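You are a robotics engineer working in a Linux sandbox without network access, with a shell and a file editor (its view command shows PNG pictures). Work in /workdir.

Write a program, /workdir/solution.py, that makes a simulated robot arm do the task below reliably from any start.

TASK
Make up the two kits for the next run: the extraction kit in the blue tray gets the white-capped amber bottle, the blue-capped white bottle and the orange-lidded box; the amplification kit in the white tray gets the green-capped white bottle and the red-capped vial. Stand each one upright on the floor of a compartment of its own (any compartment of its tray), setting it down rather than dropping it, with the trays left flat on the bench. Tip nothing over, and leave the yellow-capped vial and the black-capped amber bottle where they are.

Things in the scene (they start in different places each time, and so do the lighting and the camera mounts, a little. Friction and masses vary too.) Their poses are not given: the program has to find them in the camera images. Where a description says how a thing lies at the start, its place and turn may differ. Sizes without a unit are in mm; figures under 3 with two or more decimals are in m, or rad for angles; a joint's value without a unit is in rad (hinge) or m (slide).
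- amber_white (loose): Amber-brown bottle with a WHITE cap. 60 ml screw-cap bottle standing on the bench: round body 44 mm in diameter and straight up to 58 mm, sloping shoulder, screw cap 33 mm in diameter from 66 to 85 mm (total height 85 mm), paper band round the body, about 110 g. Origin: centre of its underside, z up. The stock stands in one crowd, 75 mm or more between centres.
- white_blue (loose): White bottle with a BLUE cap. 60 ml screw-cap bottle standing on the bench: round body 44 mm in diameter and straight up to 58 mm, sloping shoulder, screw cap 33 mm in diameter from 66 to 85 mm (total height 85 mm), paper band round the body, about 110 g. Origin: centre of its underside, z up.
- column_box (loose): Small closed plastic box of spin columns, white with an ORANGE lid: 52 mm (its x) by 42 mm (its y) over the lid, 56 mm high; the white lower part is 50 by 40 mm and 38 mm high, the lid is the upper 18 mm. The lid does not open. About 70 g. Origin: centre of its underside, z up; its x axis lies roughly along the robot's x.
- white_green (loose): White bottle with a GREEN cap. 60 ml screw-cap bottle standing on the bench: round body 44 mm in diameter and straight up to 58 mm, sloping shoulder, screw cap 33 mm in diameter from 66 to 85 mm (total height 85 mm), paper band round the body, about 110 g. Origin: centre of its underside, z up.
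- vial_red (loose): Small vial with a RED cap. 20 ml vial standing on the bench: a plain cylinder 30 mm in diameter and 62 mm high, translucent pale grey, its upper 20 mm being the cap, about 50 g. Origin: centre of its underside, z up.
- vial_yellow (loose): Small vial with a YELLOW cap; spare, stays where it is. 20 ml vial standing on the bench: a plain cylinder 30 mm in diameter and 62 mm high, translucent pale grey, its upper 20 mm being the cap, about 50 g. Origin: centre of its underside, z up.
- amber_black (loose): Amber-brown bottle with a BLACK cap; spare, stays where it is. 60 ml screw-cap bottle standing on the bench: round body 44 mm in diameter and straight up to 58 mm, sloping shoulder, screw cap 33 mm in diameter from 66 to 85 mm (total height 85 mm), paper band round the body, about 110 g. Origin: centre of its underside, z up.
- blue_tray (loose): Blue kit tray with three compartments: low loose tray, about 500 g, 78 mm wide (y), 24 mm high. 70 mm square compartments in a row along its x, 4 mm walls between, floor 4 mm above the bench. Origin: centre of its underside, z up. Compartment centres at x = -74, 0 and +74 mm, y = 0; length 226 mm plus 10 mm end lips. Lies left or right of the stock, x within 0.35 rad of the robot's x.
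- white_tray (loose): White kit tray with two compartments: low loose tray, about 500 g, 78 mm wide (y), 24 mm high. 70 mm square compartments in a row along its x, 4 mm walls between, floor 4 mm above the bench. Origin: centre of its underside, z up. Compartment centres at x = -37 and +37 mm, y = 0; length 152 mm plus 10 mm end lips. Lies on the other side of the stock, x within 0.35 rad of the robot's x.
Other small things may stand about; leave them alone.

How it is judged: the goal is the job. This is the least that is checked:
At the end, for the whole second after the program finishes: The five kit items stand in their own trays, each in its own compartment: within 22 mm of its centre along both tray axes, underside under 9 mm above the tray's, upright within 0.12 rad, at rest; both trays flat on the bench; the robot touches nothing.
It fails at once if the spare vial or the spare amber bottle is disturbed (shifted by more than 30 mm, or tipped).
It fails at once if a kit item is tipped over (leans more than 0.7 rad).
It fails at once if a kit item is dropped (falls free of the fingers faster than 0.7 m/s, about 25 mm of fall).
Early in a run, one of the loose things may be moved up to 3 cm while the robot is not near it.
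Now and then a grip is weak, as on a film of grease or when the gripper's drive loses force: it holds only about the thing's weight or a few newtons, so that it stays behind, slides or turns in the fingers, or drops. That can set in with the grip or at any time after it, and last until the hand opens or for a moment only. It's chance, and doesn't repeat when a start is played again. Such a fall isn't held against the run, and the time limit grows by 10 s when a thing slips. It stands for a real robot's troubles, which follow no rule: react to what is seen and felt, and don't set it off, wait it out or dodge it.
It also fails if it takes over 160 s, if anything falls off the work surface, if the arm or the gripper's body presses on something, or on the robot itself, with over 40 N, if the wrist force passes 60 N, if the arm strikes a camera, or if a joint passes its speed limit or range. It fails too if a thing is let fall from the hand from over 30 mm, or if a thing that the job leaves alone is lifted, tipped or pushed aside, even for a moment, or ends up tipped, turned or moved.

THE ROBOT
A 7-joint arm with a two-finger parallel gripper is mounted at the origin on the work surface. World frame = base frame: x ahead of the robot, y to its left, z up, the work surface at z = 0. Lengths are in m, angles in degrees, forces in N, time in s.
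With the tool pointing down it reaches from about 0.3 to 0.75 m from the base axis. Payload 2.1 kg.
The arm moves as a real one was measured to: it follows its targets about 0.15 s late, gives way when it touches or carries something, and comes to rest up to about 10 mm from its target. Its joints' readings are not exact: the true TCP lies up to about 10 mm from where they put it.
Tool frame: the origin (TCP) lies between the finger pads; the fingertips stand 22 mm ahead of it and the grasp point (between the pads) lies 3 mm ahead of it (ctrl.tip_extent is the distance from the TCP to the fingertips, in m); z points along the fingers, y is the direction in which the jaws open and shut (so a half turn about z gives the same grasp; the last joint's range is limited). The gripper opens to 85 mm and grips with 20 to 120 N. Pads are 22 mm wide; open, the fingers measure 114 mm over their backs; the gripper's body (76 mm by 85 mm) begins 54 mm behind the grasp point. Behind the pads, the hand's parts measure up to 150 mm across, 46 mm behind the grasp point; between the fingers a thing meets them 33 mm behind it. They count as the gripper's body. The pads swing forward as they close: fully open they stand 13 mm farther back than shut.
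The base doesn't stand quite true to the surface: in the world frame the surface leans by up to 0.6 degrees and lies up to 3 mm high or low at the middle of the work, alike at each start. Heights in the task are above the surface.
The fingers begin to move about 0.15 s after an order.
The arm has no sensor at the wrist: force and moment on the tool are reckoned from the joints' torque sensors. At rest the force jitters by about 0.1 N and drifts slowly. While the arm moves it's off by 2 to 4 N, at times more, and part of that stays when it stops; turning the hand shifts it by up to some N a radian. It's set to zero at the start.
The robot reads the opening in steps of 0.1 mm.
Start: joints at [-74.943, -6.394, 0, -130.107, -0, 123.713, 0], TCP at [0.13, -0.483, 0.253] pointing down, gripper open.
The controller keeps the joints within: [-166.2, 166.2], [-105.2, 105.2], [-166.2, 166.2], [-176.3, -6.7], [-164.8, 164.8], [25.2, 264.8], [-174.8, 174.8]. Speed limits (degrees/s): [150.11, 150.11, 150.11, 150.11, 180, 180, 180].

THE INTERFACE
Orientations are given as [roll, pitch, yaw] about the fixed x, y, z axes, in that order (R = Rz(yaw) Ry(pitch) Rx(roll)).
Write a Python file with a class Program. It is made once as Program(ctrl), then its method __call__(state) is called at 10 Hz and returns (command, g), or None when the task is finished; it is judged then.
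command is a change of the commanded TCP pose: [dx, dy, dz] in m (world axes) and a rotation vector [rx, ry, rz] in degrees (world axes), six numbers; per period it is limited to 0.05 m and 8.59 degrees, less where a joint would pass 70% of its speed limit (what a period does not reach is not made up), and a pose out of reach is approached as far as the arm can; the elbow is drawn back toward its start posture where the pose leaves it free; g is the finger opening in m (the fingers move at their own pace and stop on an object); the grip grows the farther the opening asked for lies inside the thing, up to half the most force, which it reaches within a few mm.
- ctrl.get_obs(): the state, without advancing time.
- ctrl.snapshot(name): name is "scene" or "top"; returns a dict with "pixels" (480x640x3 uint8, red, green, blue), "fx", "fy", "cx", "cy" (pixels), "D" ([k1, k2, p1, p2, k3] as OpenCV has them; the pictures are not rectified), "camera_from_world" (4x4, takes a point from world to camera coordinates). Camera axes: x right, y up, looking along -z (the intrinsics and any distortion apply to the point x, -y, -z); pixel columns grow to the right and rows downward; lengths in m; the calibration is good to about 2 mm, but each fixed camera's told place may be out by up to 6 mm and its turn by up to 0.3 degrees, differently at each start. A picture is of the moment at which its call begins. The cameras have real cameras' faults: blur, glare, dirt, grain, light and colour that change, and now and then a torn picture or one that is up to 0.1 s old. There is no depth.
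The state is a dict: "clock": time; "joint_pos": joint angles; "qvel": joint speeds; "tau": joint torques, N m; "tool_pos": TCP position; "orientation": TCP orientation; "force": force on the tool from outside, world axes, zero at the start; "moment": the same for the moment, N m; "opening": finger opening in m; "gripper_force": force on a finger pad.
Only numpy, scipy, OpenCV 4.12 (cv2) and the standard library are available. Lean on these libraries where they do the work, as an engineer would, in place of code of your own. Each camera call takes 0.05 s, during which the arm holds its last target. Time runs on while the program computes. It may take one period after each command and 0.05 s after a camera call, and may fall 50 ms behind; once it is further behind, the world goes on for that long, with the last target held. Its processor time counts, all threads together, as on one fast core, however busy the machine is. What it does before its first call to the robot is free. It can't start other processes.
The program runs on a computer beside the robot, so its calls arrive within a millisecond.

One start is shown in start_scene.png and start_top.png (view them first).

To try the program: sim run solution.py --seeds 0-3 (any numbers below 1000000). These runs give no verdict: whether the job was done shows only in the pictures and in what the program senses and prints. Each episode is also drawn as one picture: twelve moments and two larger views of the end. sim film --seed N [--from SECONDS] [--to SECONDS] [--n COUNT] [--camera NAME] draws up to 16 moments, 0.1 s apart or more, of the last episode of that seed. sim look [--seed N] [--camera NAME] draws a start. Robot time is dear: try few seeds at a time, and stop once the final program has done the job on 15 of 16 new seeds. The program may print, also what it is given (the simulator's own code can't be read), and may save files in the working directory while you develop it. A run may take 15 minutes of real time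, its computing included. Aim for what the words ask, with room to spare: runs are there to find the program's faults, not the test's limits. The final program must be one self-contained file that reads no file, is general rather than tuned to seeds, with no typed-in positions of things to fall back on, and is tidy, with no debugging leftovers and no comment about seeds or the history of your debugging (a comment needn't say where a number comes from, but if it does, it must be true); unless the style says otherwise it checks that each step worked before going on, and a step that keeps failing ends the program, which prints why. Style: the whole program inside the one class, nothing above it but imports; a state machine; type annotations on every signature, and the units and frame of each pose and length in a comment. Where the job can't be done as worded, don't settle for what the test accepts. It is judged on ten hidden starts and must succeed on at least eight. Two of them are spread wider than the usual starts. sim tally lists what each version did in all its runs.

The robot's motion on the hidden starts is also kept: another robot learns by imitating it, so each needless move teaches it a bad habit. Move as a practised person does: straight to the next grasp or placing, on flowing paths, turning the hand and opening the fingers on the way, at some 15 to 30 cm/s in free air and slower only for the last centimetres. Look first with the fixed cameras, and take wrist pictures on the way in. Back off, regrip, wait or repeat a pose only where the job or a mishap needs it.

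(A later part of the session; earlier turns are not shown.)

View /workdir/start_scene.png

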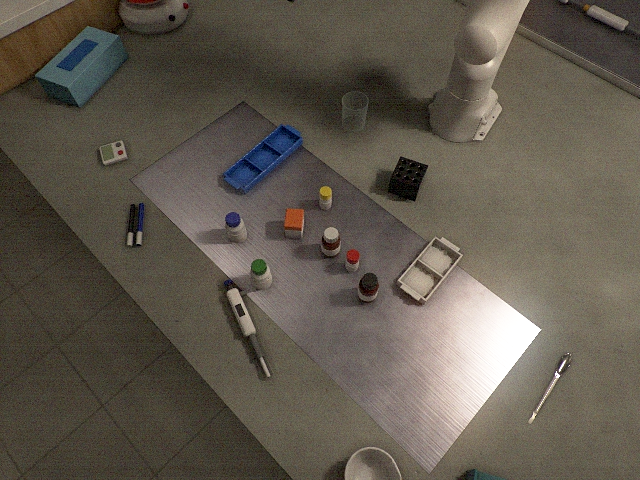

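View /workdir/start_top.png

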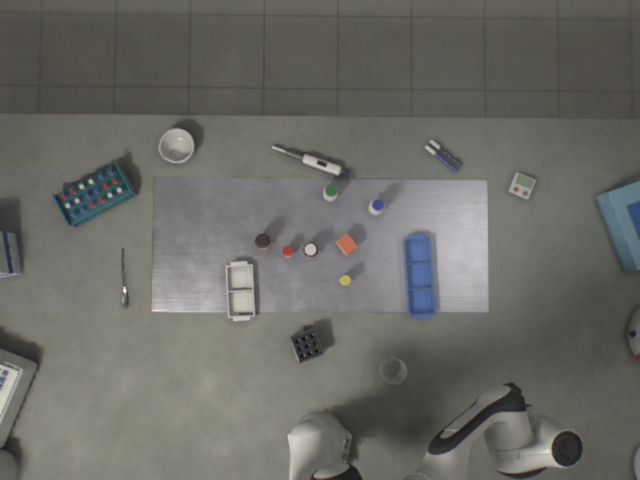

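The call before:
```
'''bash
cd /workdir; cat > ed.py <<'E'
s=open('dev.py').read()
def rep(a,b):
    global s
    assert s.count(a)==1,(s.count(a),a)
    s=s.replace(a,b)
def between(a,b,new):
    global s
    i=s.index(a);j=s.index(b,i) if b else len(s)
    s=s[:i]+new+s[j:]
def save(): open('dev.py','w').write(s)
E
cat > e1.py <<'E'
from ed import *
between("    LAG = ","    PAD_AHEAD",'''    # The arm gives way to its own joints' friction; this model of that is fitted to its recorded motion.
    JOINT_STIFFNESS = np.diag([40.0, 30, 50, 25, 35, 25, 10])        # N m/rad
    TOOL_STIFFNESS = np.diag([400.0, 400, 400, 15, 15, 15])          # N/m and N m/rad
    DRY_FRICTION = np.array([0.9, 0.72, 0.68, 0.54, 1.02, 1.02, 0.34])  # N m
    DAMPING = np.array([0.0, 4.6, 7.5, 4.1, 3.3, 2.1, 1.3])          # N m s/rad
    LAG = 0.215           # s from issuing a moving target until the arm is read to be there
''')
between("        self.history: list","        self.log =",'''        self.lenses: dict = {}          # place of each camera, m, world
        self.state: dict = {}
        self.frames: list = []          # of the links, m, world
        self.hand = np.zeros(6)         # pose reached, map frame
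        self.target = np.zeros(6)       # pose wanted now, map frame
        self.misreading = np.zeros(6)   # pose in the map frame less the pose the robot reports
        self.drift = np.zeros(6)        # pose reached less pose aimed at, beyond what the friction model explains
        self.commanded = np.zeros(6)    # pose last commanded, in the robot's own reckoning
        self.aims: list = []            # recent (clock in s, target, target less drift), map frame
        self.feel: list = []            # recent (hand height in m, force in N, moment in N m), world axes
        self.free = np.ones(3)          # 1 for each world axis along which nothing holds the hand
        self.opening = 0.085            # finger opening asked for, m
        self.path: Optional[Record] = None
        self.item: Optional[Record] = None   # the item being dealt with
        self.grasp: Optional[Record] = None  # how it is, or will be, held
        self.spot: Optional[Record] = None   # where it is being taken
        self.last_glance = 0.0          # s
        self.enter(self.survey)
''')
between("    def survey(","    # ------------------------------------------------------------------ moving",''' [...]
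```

```text
0 1.01s 0.85/0.81 0.87/0.95 0.81/0.82 0.91/0.91 0.92/0.93 0.
1 0.79s 0.87/0.75 0.94/0.94 0.82/0.82 0.92/0.91 0.94/0.92 0.
2 0.81s 0.84/0.87 0.94/0.95 0.82/0.87 0.91/0.94 0.92/0.94 0.
seed 0: ran (35.45 s, 0.45 s of it while the program computed)
  peaks (forces smoothed over 0.04 s; joint_speed as a share of its limit): {'wrist_N': 14.37, 'joint_speed': 0.61}
  printed:
    [  0.0 s] tag 5990
    [  0.0 s]   wrist survey [-2.2 -0.8] score 0.86 was [0. 0.] at [ 0.13 -0.49  0.58]
    [  0.0 s] -> amber_white [0.543 0.058] yaw -40 open 0.072 cost 0.31 cruise 0.129
    [  4.2 s]   wrist reach [ 1.6 -0.8] score 0.77 was [-1.8 -0.6] at [0.54 0.06 0.44]
    [  4.6 s]   close err [-0.4 -2.3  6.3  0.1 -0.2 -0.1] late 0.03
    [  4.7 s]   wrist close [ 1.4 -0.8] score 0.79 was [ 1.  -0.8] at [0.54 0.06 0.39]
    [  4.7 s] white_blue is 17 mm from where it was
    [  4.7 s]   top 0.86 dyaw 0.0 hand dist 0.12
    [  5.0 s]   grip 0.0419 force 60.7 ticks 4 err [ 1.5 -1.7 -1.3  0.2 -0.4 -0.2]
    [  5.0 s]   slot 2 yaw -40 cruise 0.168
    [  7.2 s]   rim err [-1.4 -0.5 15.4 -0.1  0.1  0. ]
    [  7.8 s]   touch set_down 5 dz -0.1 push 1.8 err [ 1.   2.8 -4.1 -0.1  0.   0.4]
    [  7.8 s]   wrist release [-0.1 -1.6] score 0.93 was [ 0.5 -0.8] at [ 0.56 -0.3   0.4 ]
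    [  8.2 s] -> white_green [ 0.538 -0.098] yaw -20 open 0.072 cost 0.14 cruise 0.133
    [  9.6 s]   check amber_white scene 0.71 off [ 5.  -0.8] hand-frame [4.3 1. ] yaw -40 at [ 0.56 -0.3 ]
    [ 10.0 s]   wrist reach [ 0.9 -0.4] score 0.90 was [ 0.8 -1.1] at [ 0.53 -0.09  0.45]
    [ 10.4 s]   close err [-2.6 -0.6 -3.   0.3 -0.  -0.6] late 0.14
    [ 10.6 s]   wrist close [ 0.7 -0.6] score 0.89 was [ 0.8 -1. ] at [ 0.54 -0.1   0.39]
    [ 10.9 s]   grip 0.0411 force 60.6 ticks 5 err [ 6.2 -2.6  0.8  0.2 -0.8 -0.7]
    [ 10.9 s]   slot 1 yaw -20 cruise 0.117
    [ 13.4 s]   rim err [-0.9 -1.1  8.5 -0.   0.3 -0.2]
    [ 14.0 s]   touch set_down 5 dz -0.5 push 9.9 err [ 1.2 -1.7 -4.5 -0.2  0.  -0.1]
    [ 14.0 s]   wrist release [2.2 1.3] score 0.86 was [ 1.3 -0.6] at [0.45 0.28 0.4 ]
    [ 14.3 s] -> vial_red [0.532 0.204] yaw -20 open 0.058 cost 0.03 cruise 0.133
    [ 15.8 s]   wrist reach [ 3.  -0.3] score 0.85 was [1.9 0.3] at [0.53 0.2  0.44]
    [ 16.4 s]   close err [-3.6  0.6 -5.3  0.2  0.1  0.1] late 0.18
    [ 16.5 s]   wrist close [ 2.9 -0.3] score 0.85 was [2.  0.2] at [0.53 0.2  0.38]
    [ 16.9 s]   grip 0.0283 force 59.0 ticks 5 err [ 4.4  2.  -0.1  0.4 -0.7  0. ]
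    [ 16.9 s]   slot 0 yaw -20 cruise 0.165
    [ 17.1 s]   check white_green scene 0.78 off [-0.4  3.7] hand-frame [-3.7  2.9] yaw -20 at [0.45 0.28]
    [ 18.7 s]   rim err [-0.1 -3.1  7.3  0.2  0.4 -0.1]
    [ 19.2 s]   touch set_down 4 dz 0.6 push 9.4 err [ 2.9  1.1 -3.4  0.3  0.4  0.1]
    [ 19.2 s]   wrist release [2.  0.9] score 0.89 was [2.3 0.6] at [0.38 0.28 0.39]
    [ 19.4 s] -> column_box [0.658 0.157] yaw -31 open 0.070 cost 0.13 cruise 0.133
    [ 21.6 s]   wrist reach [ 2.7 -0.7] score 0.91 was [ 2.2 -0.4] at [0.66 0.15 0.44]
    [ 22.3 s]   close err [-1.4  1.  -2.1  0.  -0.5  0.4] late 0.34
    [ 22.4 s]   wrist close [ 2.6 -0.6] score 0.88 was [ 2.3 -0.5] at [0.65 0.16 0.39]
    [ 22.8 s]   grip 0.0408 force 62.1 ticks 5 err [ 3.   2.6  2.6  0.2 -1.   0.5]
    [ 22.8 s]   slot 1 yaw -1 cruise 0.168
    [ 23.5 s]   unseen white_green top 0.53/0.81
    [ 23.5 s]   check vial_red top 0.89 off [3.9 5. ] hand-frame [-0.5  3.9] yaw -20 at [0.38 0.28]
    [ 24.1 s]   unseen white_green top 0.53/0.81
    [ 25.9 s]   rim err [-0.3  3.   7.3 -0.3  0.3 -0.2]
    [ 26.5 s]   touch set_down 5 dz 1.0 push 6.8 err [ 2.3  1.6 -3.  -0.2 -0.  -0.3]
    [ 26.5 s]   wrist release [-0.5 -1.3] score 0.94 was [-0.2 -1.2] at [ 0.49 -0.3   0.39]
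    [ 26.8 s] -> white_blue [ 0.621 -0.03 ] yaw -75 open 0.072 cost 0.90 cruise 0.129
    [ 28.9 s]   wrist reach [ 1.3 -0.3] score 0.90 was [ 1.5 -1. ] at [ 0.62 -0.03  0.45]
    [ 29.6 s]   close err [-1.4 -2.7 -4.3 -0.4 -0.1  0.2] late 0.29
    [ 29.7 s]   wrist close [ 1.  -0.5] score 0.90 was [ 1.4 -0.9] at [ 0.62 -0.03  0.39]
    [ 29.7 s]   check column_box top 0.92 off [8.2 2.2] hand-frame [6.  1.1] yaw -1 at [ 0.49 -0.3 ]
    [ 30.1 s]   grip 0.0411 force 60.6 ticks 5 err [ 4.2 -1.1  0.8 -0.4 -0.8  0.3]
    [ 30.1 s]   slot 0 yaw -35 cruise 0.145
    [ 32.4 s]   rim err [ 0.3  4.  13.7 -0.1  0.2 -0. ]
    [ 32.8 s]   touch set_down 3 dz 2.6 push 4.1 err [ 3.   1.7 -1.4 -0.5  0.  -0.1]
    [ 32.8 s]   wrist release [-1.  -1.1] score 0.92 was [-0.5 -1.1] at [ 0.42 -0.3   0.4 ]
    [ 34.1 s]   check white_blue scene 0.86 off [ 7.9 -3.2] hand-frame [ 5.7 -0.6] yaw -35 at [ 0.41 -0.3 ]
    [ 34.1 s] both kits are made up
seed 1: ran (32.8 s, 0.65 s of it while the program computed)
  peaks (forces smoothed over 0.04 s; joint_speed as a share of its limit): {'wrist_N': 13.88, 'joint_speed': 0.48}
  printed:
    [  0.0 s] tag 5194
    [  0.0 s]   wrist survey [-0.1  7.4] score 0.87 was [0. 0.] at [ 0.13 -0.49  0.58]
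    [  0.0 s] -> vial_red [ 0.487 -0.202] yaw 30 open 0.058 cost 0.65 cruise 0.129
    [  3.4 s]   wrist reach [-2.  7.] score 0.93 was [-0.1  6.2] at [ 0.49 -0.2   0.43]
    [  3.8 s]   close err [-1.5  0.7  4.5  0.1 -0.1 -0.2] late 0.06
    [  3.9 s]   wrist close [-2.6  7.2] score 0.93 was [-1.6  6.8] at [ 0.49 -0.21  0.38]
    [  4.2 s]   grip 0.0283 force 59.0 ticks 5 err [ 3.3 -2.1 -0.7 -0.1 -0.6 -0.3]
    [  4.2 s]   slot 0 yaw 20 cruise 0.129
    [  5.6 s]   rim err [ 2.4 -0.5 12.4  0.3  0.3  0.2]
    [  6.0 s]   touch set_down 3 dz 0.7 push 1.4 err [-0.9 -1.8 -3.3  0.1  0.   0. ]
    [  6.0 s]   wrist release [-2.1  7.5] score 0.93 was [-2.4  7. ] at [ 0.6  -0.26  0.39]
    [  6.2 s] -> white_blue [ 0.585 -0.078] yaw 20 open 0.072 cost 0.03 cruise 0.129
    [  8.1 s]   wrist reach [-1.8  7. ] score 0.89 was [-2.3  7.1] at [ 0.58 -0.08  0.45]
    [  8.4 s]   close err [-3.8 -0.6  6.5 -0.   0.  -0.8] late 0.03
    [  8.5 s]   wrist close [-2.   7.1] score 0.89 was [-2.2  7.1] at [ 0.58 -0.09  0.39]
    [  8.5 s]   check vial_red top 0.93 off [-3.3  3.2] hand-frame [-0.5  4.8] yaw 20 at [ 0.59 -0.25]
    [  8.8 s]   grip 0.0413 force 60.6 ticks 5 err [ 4.1 -1.9  0.8  0.  -0.6 -0.8]
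    [  8.8 s]   slot 0 yaw 20 cruise 0.147
    [ 10.3 s] amber_white is 20 mm from where it was
    [ 10.3 s]   top 0.84 dyaw 0.0 hand dist 0.27
    [ 11.6 s]   rim err [-3.4  1.9 14.3 -0.   0.3 -0. ]
    [ 12.1 s]   touch set_down 4 dz 0.4 push 6.2 err [ 2.6 -1.6 -3.6  0.  -0.  -0.4]
    [ 12.1 s]   wrist release [-1.2  7. ] score 0.91 was [-1.6  6.6] at [0.41 0.33 0.4 ]
    [ 12.4 s] -> white_green [0.598 0.06 ] yaw 20 open 0.072 cost 0.03 cruise 0.133
    [ 13.9 s]   check white_blue top 0.63 off [-1.5  9.9] hand-frame [-1.8 11.3] yaw 20 at [0.41 0.34]
    [ 14.8 s]   wrist reach [-2.2  6.7] score 0.90 was [-1.8  7. ] at [0.6  0.05 0.44]
    [ 15.1 s]   close err [-2.6  0.4  5.2  0.  -0.2  0.5] late 0.05
    [ 15.2 s]   wrist close [-2.4  7. ] score 0.90 was [-1.9  7. ] at [0.6  0.05 0.39]
    [ 15.2 s]   check white_blue top 0.80 off [-1.1  6.9] hand-frame [-2.2  8.3] yaw 20 at [0.41 0.34]
    [ 15.6 s]   grip 0.0414 force 60.7 ticks 5 err [ 2.9  1.6 -0.1  0.  -0.7  0.6]
    [ 15.6 s]   slot 1 yaw 20 cruise 0.117
    [ 17.6 s]   rim err [-2.3 -3.2 17.3 -0.2  0.3 -0.2]
    [ 18.1 s]   touch set_down 4 dz -0.1 push 1.1 err [-0.   3.7 -4.1 -0.  -0.   0.3]
    [ 18.1 s]   wrist release [-2.5  8.1] score 0.91 was [-2.1  7.2] at [ 0.67 -0.25  0.4 ]
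    [ 18.5 s] -> amber_white [ 0.517 -0.167] yaw 20 open 0.072 cost 0.03 cruise 0.133
    [ 20.2 s]   wrist reach [-2.6  6.9] score 0.91 was [-2.2  7.2] at [ 0.51 -0.17  0.45]
    [ 20.6 s]   close err [-2.7 -1.1 -2.7 -0.3  0.3 -0.3] late 0.11
    [ 20.8 s]   wrist close [-3.3  7.1] score 0.92 was [-2.3  7.2] at [ 0.52 -0.17  0.39]
    [ 20.8 s]   check white_green top 0.70 off [1.3 8.5] hand-frame [3.5 4.6] yaw 20 at [ 0.67 -0.25]
    [ 21.1 s]   grip 0.0419 force 60.8 ticks 5 err [ 6.8 -2.7 -0.6 -0.5 -0.4 -0.1]
    [ 21.1 s]   slot 2 yaw 20 cruise 0.145
    [ 24.1 s]   rim err [-1.5 -1.2 14.7  0.   0.1 -0.1]
    [ 24.4 s]   touch set_down 3 dz -0.4 push 1.7 err [ 1.6 -3.8 -4.4 -0.  -0.1 -0.4]
    [ 24.4 s]   wrist release [-1.5  6.9] score 0.90 was [-1.4  6.9] at [0.56 0.34 0.4 ]
    [ 24.8 s] -> column_box [0.616 0.204] yaw 25 open 0.070 cost 0.08 cruise 0.133
    [ 26.5 s]   wrist reach [-1.8  6.6] score 0.91 was [-1.8  6.9] at [0.62 0.19 0.44]
    [ 26.9 s]   close err [-3.8  1.2 -0.1  0.   0.   0.3] late 0.10
    [ 27.1 s]   wrist close [-1.6  6.7] score 0.92 was [-1.8  6.9] at [0.62 0.2  0.38]
    [ 27.4 s]   grip 0.0408 force 63.4 ticks 5 err [ 4.6  2.   2.   0.2 -0.8  0.1]
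    [ 27.4 s]   slot 1 yaw 4 cruise 0.167
    [ 27.6 s]   check amber_white scene 0.83 off [-5.6  4. ] hand-frame [-5.   7.8] yaw 20 at [0.55 0.35]
    [ 27.6 s] amber_white is 9 mm from where it was
    [ 27.6 s]   scene 0.83 dyaw 0.0 hand dist 0.16
    [ 29.6 s]   rim err [ 0.  -2.1  6.4 -0.2  0.  -0.1]
    [ 30.2 s]   touch set_down 6 dz 0.1 push 5.4 err [ 1.2 -1.  -3.9 -0.1 -0.  -0.1]
    [ 30.2 s]   wrist release [-1.4  6.7] score 0.91 was [-1.4  6.8] at [0.49 0.34 0.39]
    [ 31.4 s]   check column_box scene 0.93 off [-1.   5.6] hand-frame [-2.4  6.5] yaw 4 at [0.48 0.34]
    [ 31.4 s] both kits are made up
seed 2: ran (35.66 s, 0.81 s of it while the program computed)
  peaks (forces smoothed over 0.04 s; joint_speed as a share of its limit): {'wrist_N': 24.36, 'joint_speed': 0.52}
  printed:
    [  0.0 s] tag 3024
    [  0.0 s]   wrist survey [ 1.4 -0.2] score 0.89 was [0. 0.] at [ 0.13 -0.49  0.58]
    [  0.0 s] -> column_box [ 0.416 -0.089] yaw -2 open 0.070 cost 0.41 cruise 0.129
    [  1.9 s] column_box is 29 mm from where it was
    [  1.9 s]   top 0.91 dyaw 0.7 hand dist 0.40
    [  3.7 s]   wrist reach [2.4 0.4] score 0.92 was [ 1.2 -0.1] at [ 0.43 -0.06  0.44]
    [  4.1 s]   close err [ 0.2 -3.2  8.4  0.2 -0.  -0.2] late 0.01
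    [  4.2 s]   wrist close [2.6 0.5] score 0.90 was [2.2 0.3] at [ 0.42 -0.07  0.38]
    [  4.5 s]   grip 0.0410 force 61.8 ticks 5 err [ 3.1  0.3 -1.5  0.5 -0.3 -0.1]
    [  4.5 s]   slot 1 yaw -3 cruise 0.098
    [  6.4 s]   rim err [-3.1 -0.3 15.8  0.2  0.2  0. ]
    [  7.0 s]   touch set_down 5 dz -0.3 push 3.9 err [-1.4  2.3 -4.3 -0.1  0.   0.4]
    [  7.0 s]   wrist release [ 2.2 -0.2] score 0.90 was [2.2 0.3] at [ 0.39 -0.35  0.39]
    [  7.3 s] -> white_green [0.682 0.14 ] yaw -5 open 0.072 cost 0.01 cruise 0.129
    [  9.1 s]   check column_box top 0.92 off [1.2 2.9] hand-frame [2.2 1.4] yaw -3 at [ 0.39 -0.35]
    [ 10.8 s]   wrist reach [4.1 0.4] score 0.90 was [2.4 0.5] at [0.68 0.14 0.43]
    [ 11.1 s]   close err [-1.2 -3.6  1.5 -0.2 -0.2 -0.1] late 0.10
    [ 11.2 s]   wrist close [4. 0.] score 0.91 was [3.4 0.4] at [0.68 0.14 0.39]
    [ 11.6 s]   grip 0.0413 force 60.6 ticks 5 err [ 3.3 -3.2 -0.  -0.1 -0.7 -0.2]
    [ 11.6 s]   slot 1 yaw -5 cruise 0.146
    [ 13.9 s]   rim err [-2.8 -1.4  8.7  0.1  0.2 -0.1]
    [ 14.3 s]   touch set_down 3 dz 3.9 push 1.7 err [ 4.5 -1.1 -0.1  0.5 -0.2 -0.6]
    [ 14.3 s]   wrist release [2.3 2.4] score 0.86 was [3.4 0.2] at [0.44 0.43 0.4 ]
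    [ 14.7 s] -> vial_red [0.56  0.254] yaw 45 open 0.058 cost 0.49 cruise 0.133
    [ 16.5 s]   wrist reach [3.1 1.4] score 0.88 was [3.2 1.1] at [0.56 0.25 0.45]
    [ 17.0 s]   close err [-3.1  0.7 -4.2  0.3  0.3 -0.3] late 0.16
    [ 17.1 s]   wrist close [3.  1.4] score 0.88 was [3.2 1.2] at [0.56 0.25 0.38]
    [ 17.1 s]   check white_green top 0.70 off [1.  7.3] hand-frame [-3.3  4.5] yaw -5 at [0.44 0.43]
    [ 17.5 s]   grip 0.0282 force 59.0 ticks 5 err [ 4.1  2.7  0.5  0.6 -0.4 -0.3]
    [ 17.5 s]   slot 0 yaw 35 cruise 0.166
    [ 17.8 s]   unseen white_tray top 0.43/0.57
    [ 19.5 s]   rim err [ 3.2 -3.3 14.3  0.1  0.3 -0.5]
    [ 19.7 s]   touch set_down 1 dz 0.8 push 25.1 err [ 0.8 -1.7 -3.2  0.2  0.4 -0.2]
    [ 19.7 s]   wrist release [1.8 2.6] score 0.85 was [2.3 2.2] at [0.37 0.43 0.39]
    [ 19.9 s] -> white_blue [0.555 0.17 ] yaw 35 open 0.072 cost 0.09 cruise 0.129
    [ 22.2 s]   wrist reach [3.3 0.8] score 0.89 was [3.2 0.9] at [0.55 0.17 0.44]
    [ 22.6 s]   close err [-3.2  1.   5.9 -0.3 -0.   0.3] late 0.04
    [ 22.7 s]   wrist close [3.  1.1] score 0.89 was [3.2 1. ] at [0.55 0.17 0.39]
    [ 22.7 s]   check vial_red top 0.88 off [-1.3  4.5] hand-frame [-0.6  5.5] yaw 35 at [0.36 0.43]
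    [ 23.0 s]   grip 0.0413 force 60.7 ticks 5 err [ 2.3  2.9 -0.  -0.3 -0.6  0.4]
    [ 23.0 s]   slot 0 yaw 20 cruise 0.144
    [ 26.5 s]   rim err [ 1.4  5.4  8.1 -0.   0.5 -0.1]
    [ 26.6 s]   touch carry 0 dz 1.7 push 85.0 err [ 0.9  4.8 -2.3 -0.2  0.6 -0.1]
    [ 26.6 s]   wrist release [1.9 0.1] score 0.88 was [ 2.1 -0. ] at [ 0.32 -0.34  0.4 ]
    [ 26.9 s] -> amber_white [ 0.57  -0.057] yaw 30 open 0.072 cost 0.13 cruise 0.133
    [ 29.5 s]   wrist reach [2.6 0.5] score 0.89 was [3.2 0.1] at [ 0.57 -0.05  0.44]
    [ 29.8 s]   close err [-3.4 -1.3  1.8  0.  -0.2 -0.4] late 0.09
    [ 29.9 s]   wrist close [2.7 0.5] score 0.90 was [3.1 0.2] at [ 0.56 -0.06  0.39]
    [ 29.9 s]   check white_blue top 0.60 off [ 1.7 -0.3] hand-frame [-0.9 -2. ] yaw 20 at [ 0.32 -0.35]
    [ 30.3 s]   grip 0.0418 force 60.7 ticks 5 err [ 2.7 -1.9  0.1  0.  -0.8 -0.5]
    [ 30.3 s]   slot 2 yaw 15 cruise 0.117
    [ 32.5 s]   rim err [-1.7  0.2  8.   0.1  0.3  0.1]
    [ 33.0 s]   touch set_down 4 dz 0.6 push 5.8 err [ 1.4  2.4 -3.4 -0.1  0.2  0.5]
    [ 33.0 s]   wrist release [ 2.4 -0.2] score 0.90 was [ 2.2 -0. ] at [ 0.47 -0.36  0.4 ]
    [ 34.3 s]   check amber_white scene 0.67 off [0.1 0.7] hand-frame [-1.5 -0.7] yaw 15 at [ 0.46 -0.36]
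    [ 34.3 s] both kits are made up
seed 3: ran (32.87 s, 0.72 s of it while the program computed)
  peaks (forces smoothed over 0.04 s; joint_speed as a share of its limit): {'wrist_N': 17.7, 'joint_speed': 0.4}
  printed:
    [  0.0 s] tag 2211
    [  0.0 s]   wrist survey [-2.6 -7.7] score 0.89 was [0. 0.] at [ 0.13 -0.49  0.58]
    [  0.0 s] -> amber_white [ 0.493 -0.071] yaw -40 open 0.072 cost 0.31 cruise 0.129
    [  3.8 s]   wrist reach [-1.  -5.4] score 0.90 was [-2.2 -6.3] at [ 0.5  -0.07  0.44]
    [  4.1 s]   close err [-0.5 -1.7  3.7  0.3 -0.2 -0.1] late 0.06
    [  4.2 s]   wrist close [-0.8 -5.9] score 0.90 was [-1.2 -5.6] at [ 0.49 -0.07  0.39]
    [  4.6 s]   grip 0.0419 force 60.7 ticks 5 err [ 3.3 -2.5 -0.7  0.3 -0.6 -0.3]
    [  4.6 s]   slot 2 yaw -40 cruise 0.117
    [  6.2 s]   rim err [-2.7 -0.  14.   0.4  0.1  0. ]
    [  6.6 s]   touch set_down 3 dz -0.4 push 2.2 err [-1.3  3.2 -4.4  0.5 -0.1  0. ]
    [  6.6 s]   wrist release [-1.  -6.6] score 0.92 was [-1.1 -5.9] at [ 0.51 -0.22  0.4 ]
    [  6.9 s] -> white_green [ 0.681 -0.122] yaw -40 open 0.072 cost 0.12 cruise 0.133
    [  8.7 s]   wrist reach [-0.1 -5.7] score 0.91 was [-0.9 -6. ] at [ 0.68 -0.11  0.44]
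    [  9.1 s]   close err [-3.4 -1.8  7.4 -0.1 -0.1 -0.4] late 0.04
    [  9.2 s]   wrist close [-0.3 -6. ] score 0.91 was [-0.6 -5.9] at [ 0.68 -0.12  0.39]
    [  9.5 s]   grip 0.0413 force 60.7 ticks 5 err [ 0.5 -2.6  0.7 -0.1 -0.6 -0.5]
    [  9.5 s]   slot 1 yaw -40 cruise 0.147
    [ 10.9 s]   check amber_white top 0.73 off [2.  2.2] hand-frame [1.2 2.8] yaw -40 at [ 0.51 -0.22]
    [ 12.2 s]   rim err [-3.  -1.1 16.   0.2  0.2 -0. ]
    [ 12.8 s]   touch set_down 5 dz 0.1 push 5.1 err [ 2.  -2.  -3.9  0.2 -0.1 -0.3]
    [ 12.8 s]   wrist release [-2.3 -4.1] score 0.91 was [-0.8 -5.4] at [0.49 0.3  0.4 ]
    [ 13.2 s] -> vial_red [0.517 0.174] yaw -15 open 0.058 cost 0.16 cruise 0.133
    [ 14.7 s]   wrist reach [-1.7 -4.9] score 0.88 was [-1.6 -4.7] at [0.52 0.17 0.45]
    [ 15.3 s]   close err [-3.5  1.3 -3.4  0.   0.  -0.1] late 0.14
    [ 15.4 s]   wrist close [-1.6 -4.8] score 0.89 was [-1.6 -4.7] at [0.52 0.18 0.38]
    [ 15.4 s]   unseen column_box top 0.67/0.94
    [ 15.7 s]   grip 0.0282 force 59.0 ticks 5 err [ 5.1  3.   0.5  0.3 -0.7 -0.2]
    [ 15.7 s]   slot 0 yaw -15 cruise 0.133
    [ 16.0 s]   check white_green scene 0.82 off [3.  1.3] hand-frame [-1.3  1.4] yaw -40 at [0.49 0.3 ]
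    [ 17.2 s]   rim err [-3.3 -2.8 12.  -0.2 -0.1 -0.6]
    [ 17.4 s]   touch set_down 1 dz -0.0 push 28.7 err [ 0.5 -2.2 -4.  -0.1  0.1 -0.9]
    [ 17.4 s]   wrist release [-2.1 -4.1] score 0.91 was [-2.1 -4.4] at [0.43 0.29 0.39]
    [ 17.7 s] -> column_box [0.578 0.111] yaw 0 open 0.070 cost 0.08 cruise 0.133
    [ 19.1 s]   check vial_red scene 0.93 off [5.6 1.7] hand-frame [-0.2  2.4] yaw -16 at [0.42 0.29]
    [ 19.6 s]   wrist reach [-1.1 -4.9] score 0.88 was [-1.3 -5. ] at [0.58 0.11 0.43]
    [ 20.0 s]   close err [-3.2  0.   5.4 -0.  -0.1  0.2] late 0.05
    [ 20.1 s]   wrist close [-1.3 -5.2] score 0.89 was [-1.3 -5. ] at [0.58 0.12 0.38]
    [ 20.1 s]   unseen white_tray top 0.36/0.72
    [ 20.4 s]   grip 0.0409 force 62.1 ticks 5 err [ 2.4  1.4  0.3  0.1 -0.6  0.3]
    [ 20.4 s]   slot 0 yaw -8 cruise 0.100
    [ 20.6 s]   unseen white_tray top 0.36/0.72
    [ 22.8 s]   rim err [-0.7  3.9 10.5  0.1  0.1 -0.2]
    [ 23.2 s]   touch set_down 4 dz 1.1 push 4.6 err [ 2.4  1.4 -2.9 -0.3  0.1 -0.3]
    [ 23.2 s]   wrist release [-1.6 -6.6] score 0.89 was [-1.3 -6.3] at [ 0.37 -0.2   0.39]
    [ 23.4 s] -> white_blue [0.67  0.067] yaw -5 open 0.072 cost 0.02 cruise 0.129
    [ 26.2 s]   wrist reach [-0.4 -5.3] score 0.90 was [-0.9 -5.2] at [0.67 0.07 0.43]
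    [ 26.7 s]   close err [-2.9 -2.  -3.5  0.4 -0.3 -0.4] late 0.30
    [ 26.8 s]   wrist close [-0.8 -5.5] score 0.90 was [-0.8 -5.2] at [0.67 0.07 0.39]
    [ 26.8 s]   check column_box top 0.92 off [4.3 0.6] hand-frame [ 2.1 -0.5] yaw -8 at [ 0.36 -0.2 ]
    [ 27.2 s]   grip 0.0410 force 60.6 ticks 5 err [ 3.2 -1.3  2.1  0.2 -1.1 -0.3]
    [ 27.2 s]   slot 1 yaw -5 cruise 0.175
    [ 29.7 s]   rim err [ 0.5  3.7 13.9 -0.4  0.4 -0.1]
    [ 30.1 s]   touch set_down 3 dz 2.5 push 1.3 err [ 1.7  1.2 -1.5 -0.5  0.3 -0.4]
    [ 30.1 s]   wrist release [-1.3 -6.6] score 0.90 was [-1.2 -6.4] at [ 0.44 -0.2   0.4 ]
    [ 31.4 s]   check white_blue scene 0.84 off [3.5 0.7] hand-frame [ 0.5 -0.2] yaw -5 at [ 0.44 -0.21]
    [ 31.4 s] both kits are made up
seed 0 drawn, picture: /workdir/pics/film_30_0.png
seed 1 drawn, picture: /workdir/pics/film_30_1.png
seed 2 drawn, picture: /workdir/pics/film_30_2.png
seed 3 drawn, picture: /workdir/pics/film_30_3.png
4 run
```

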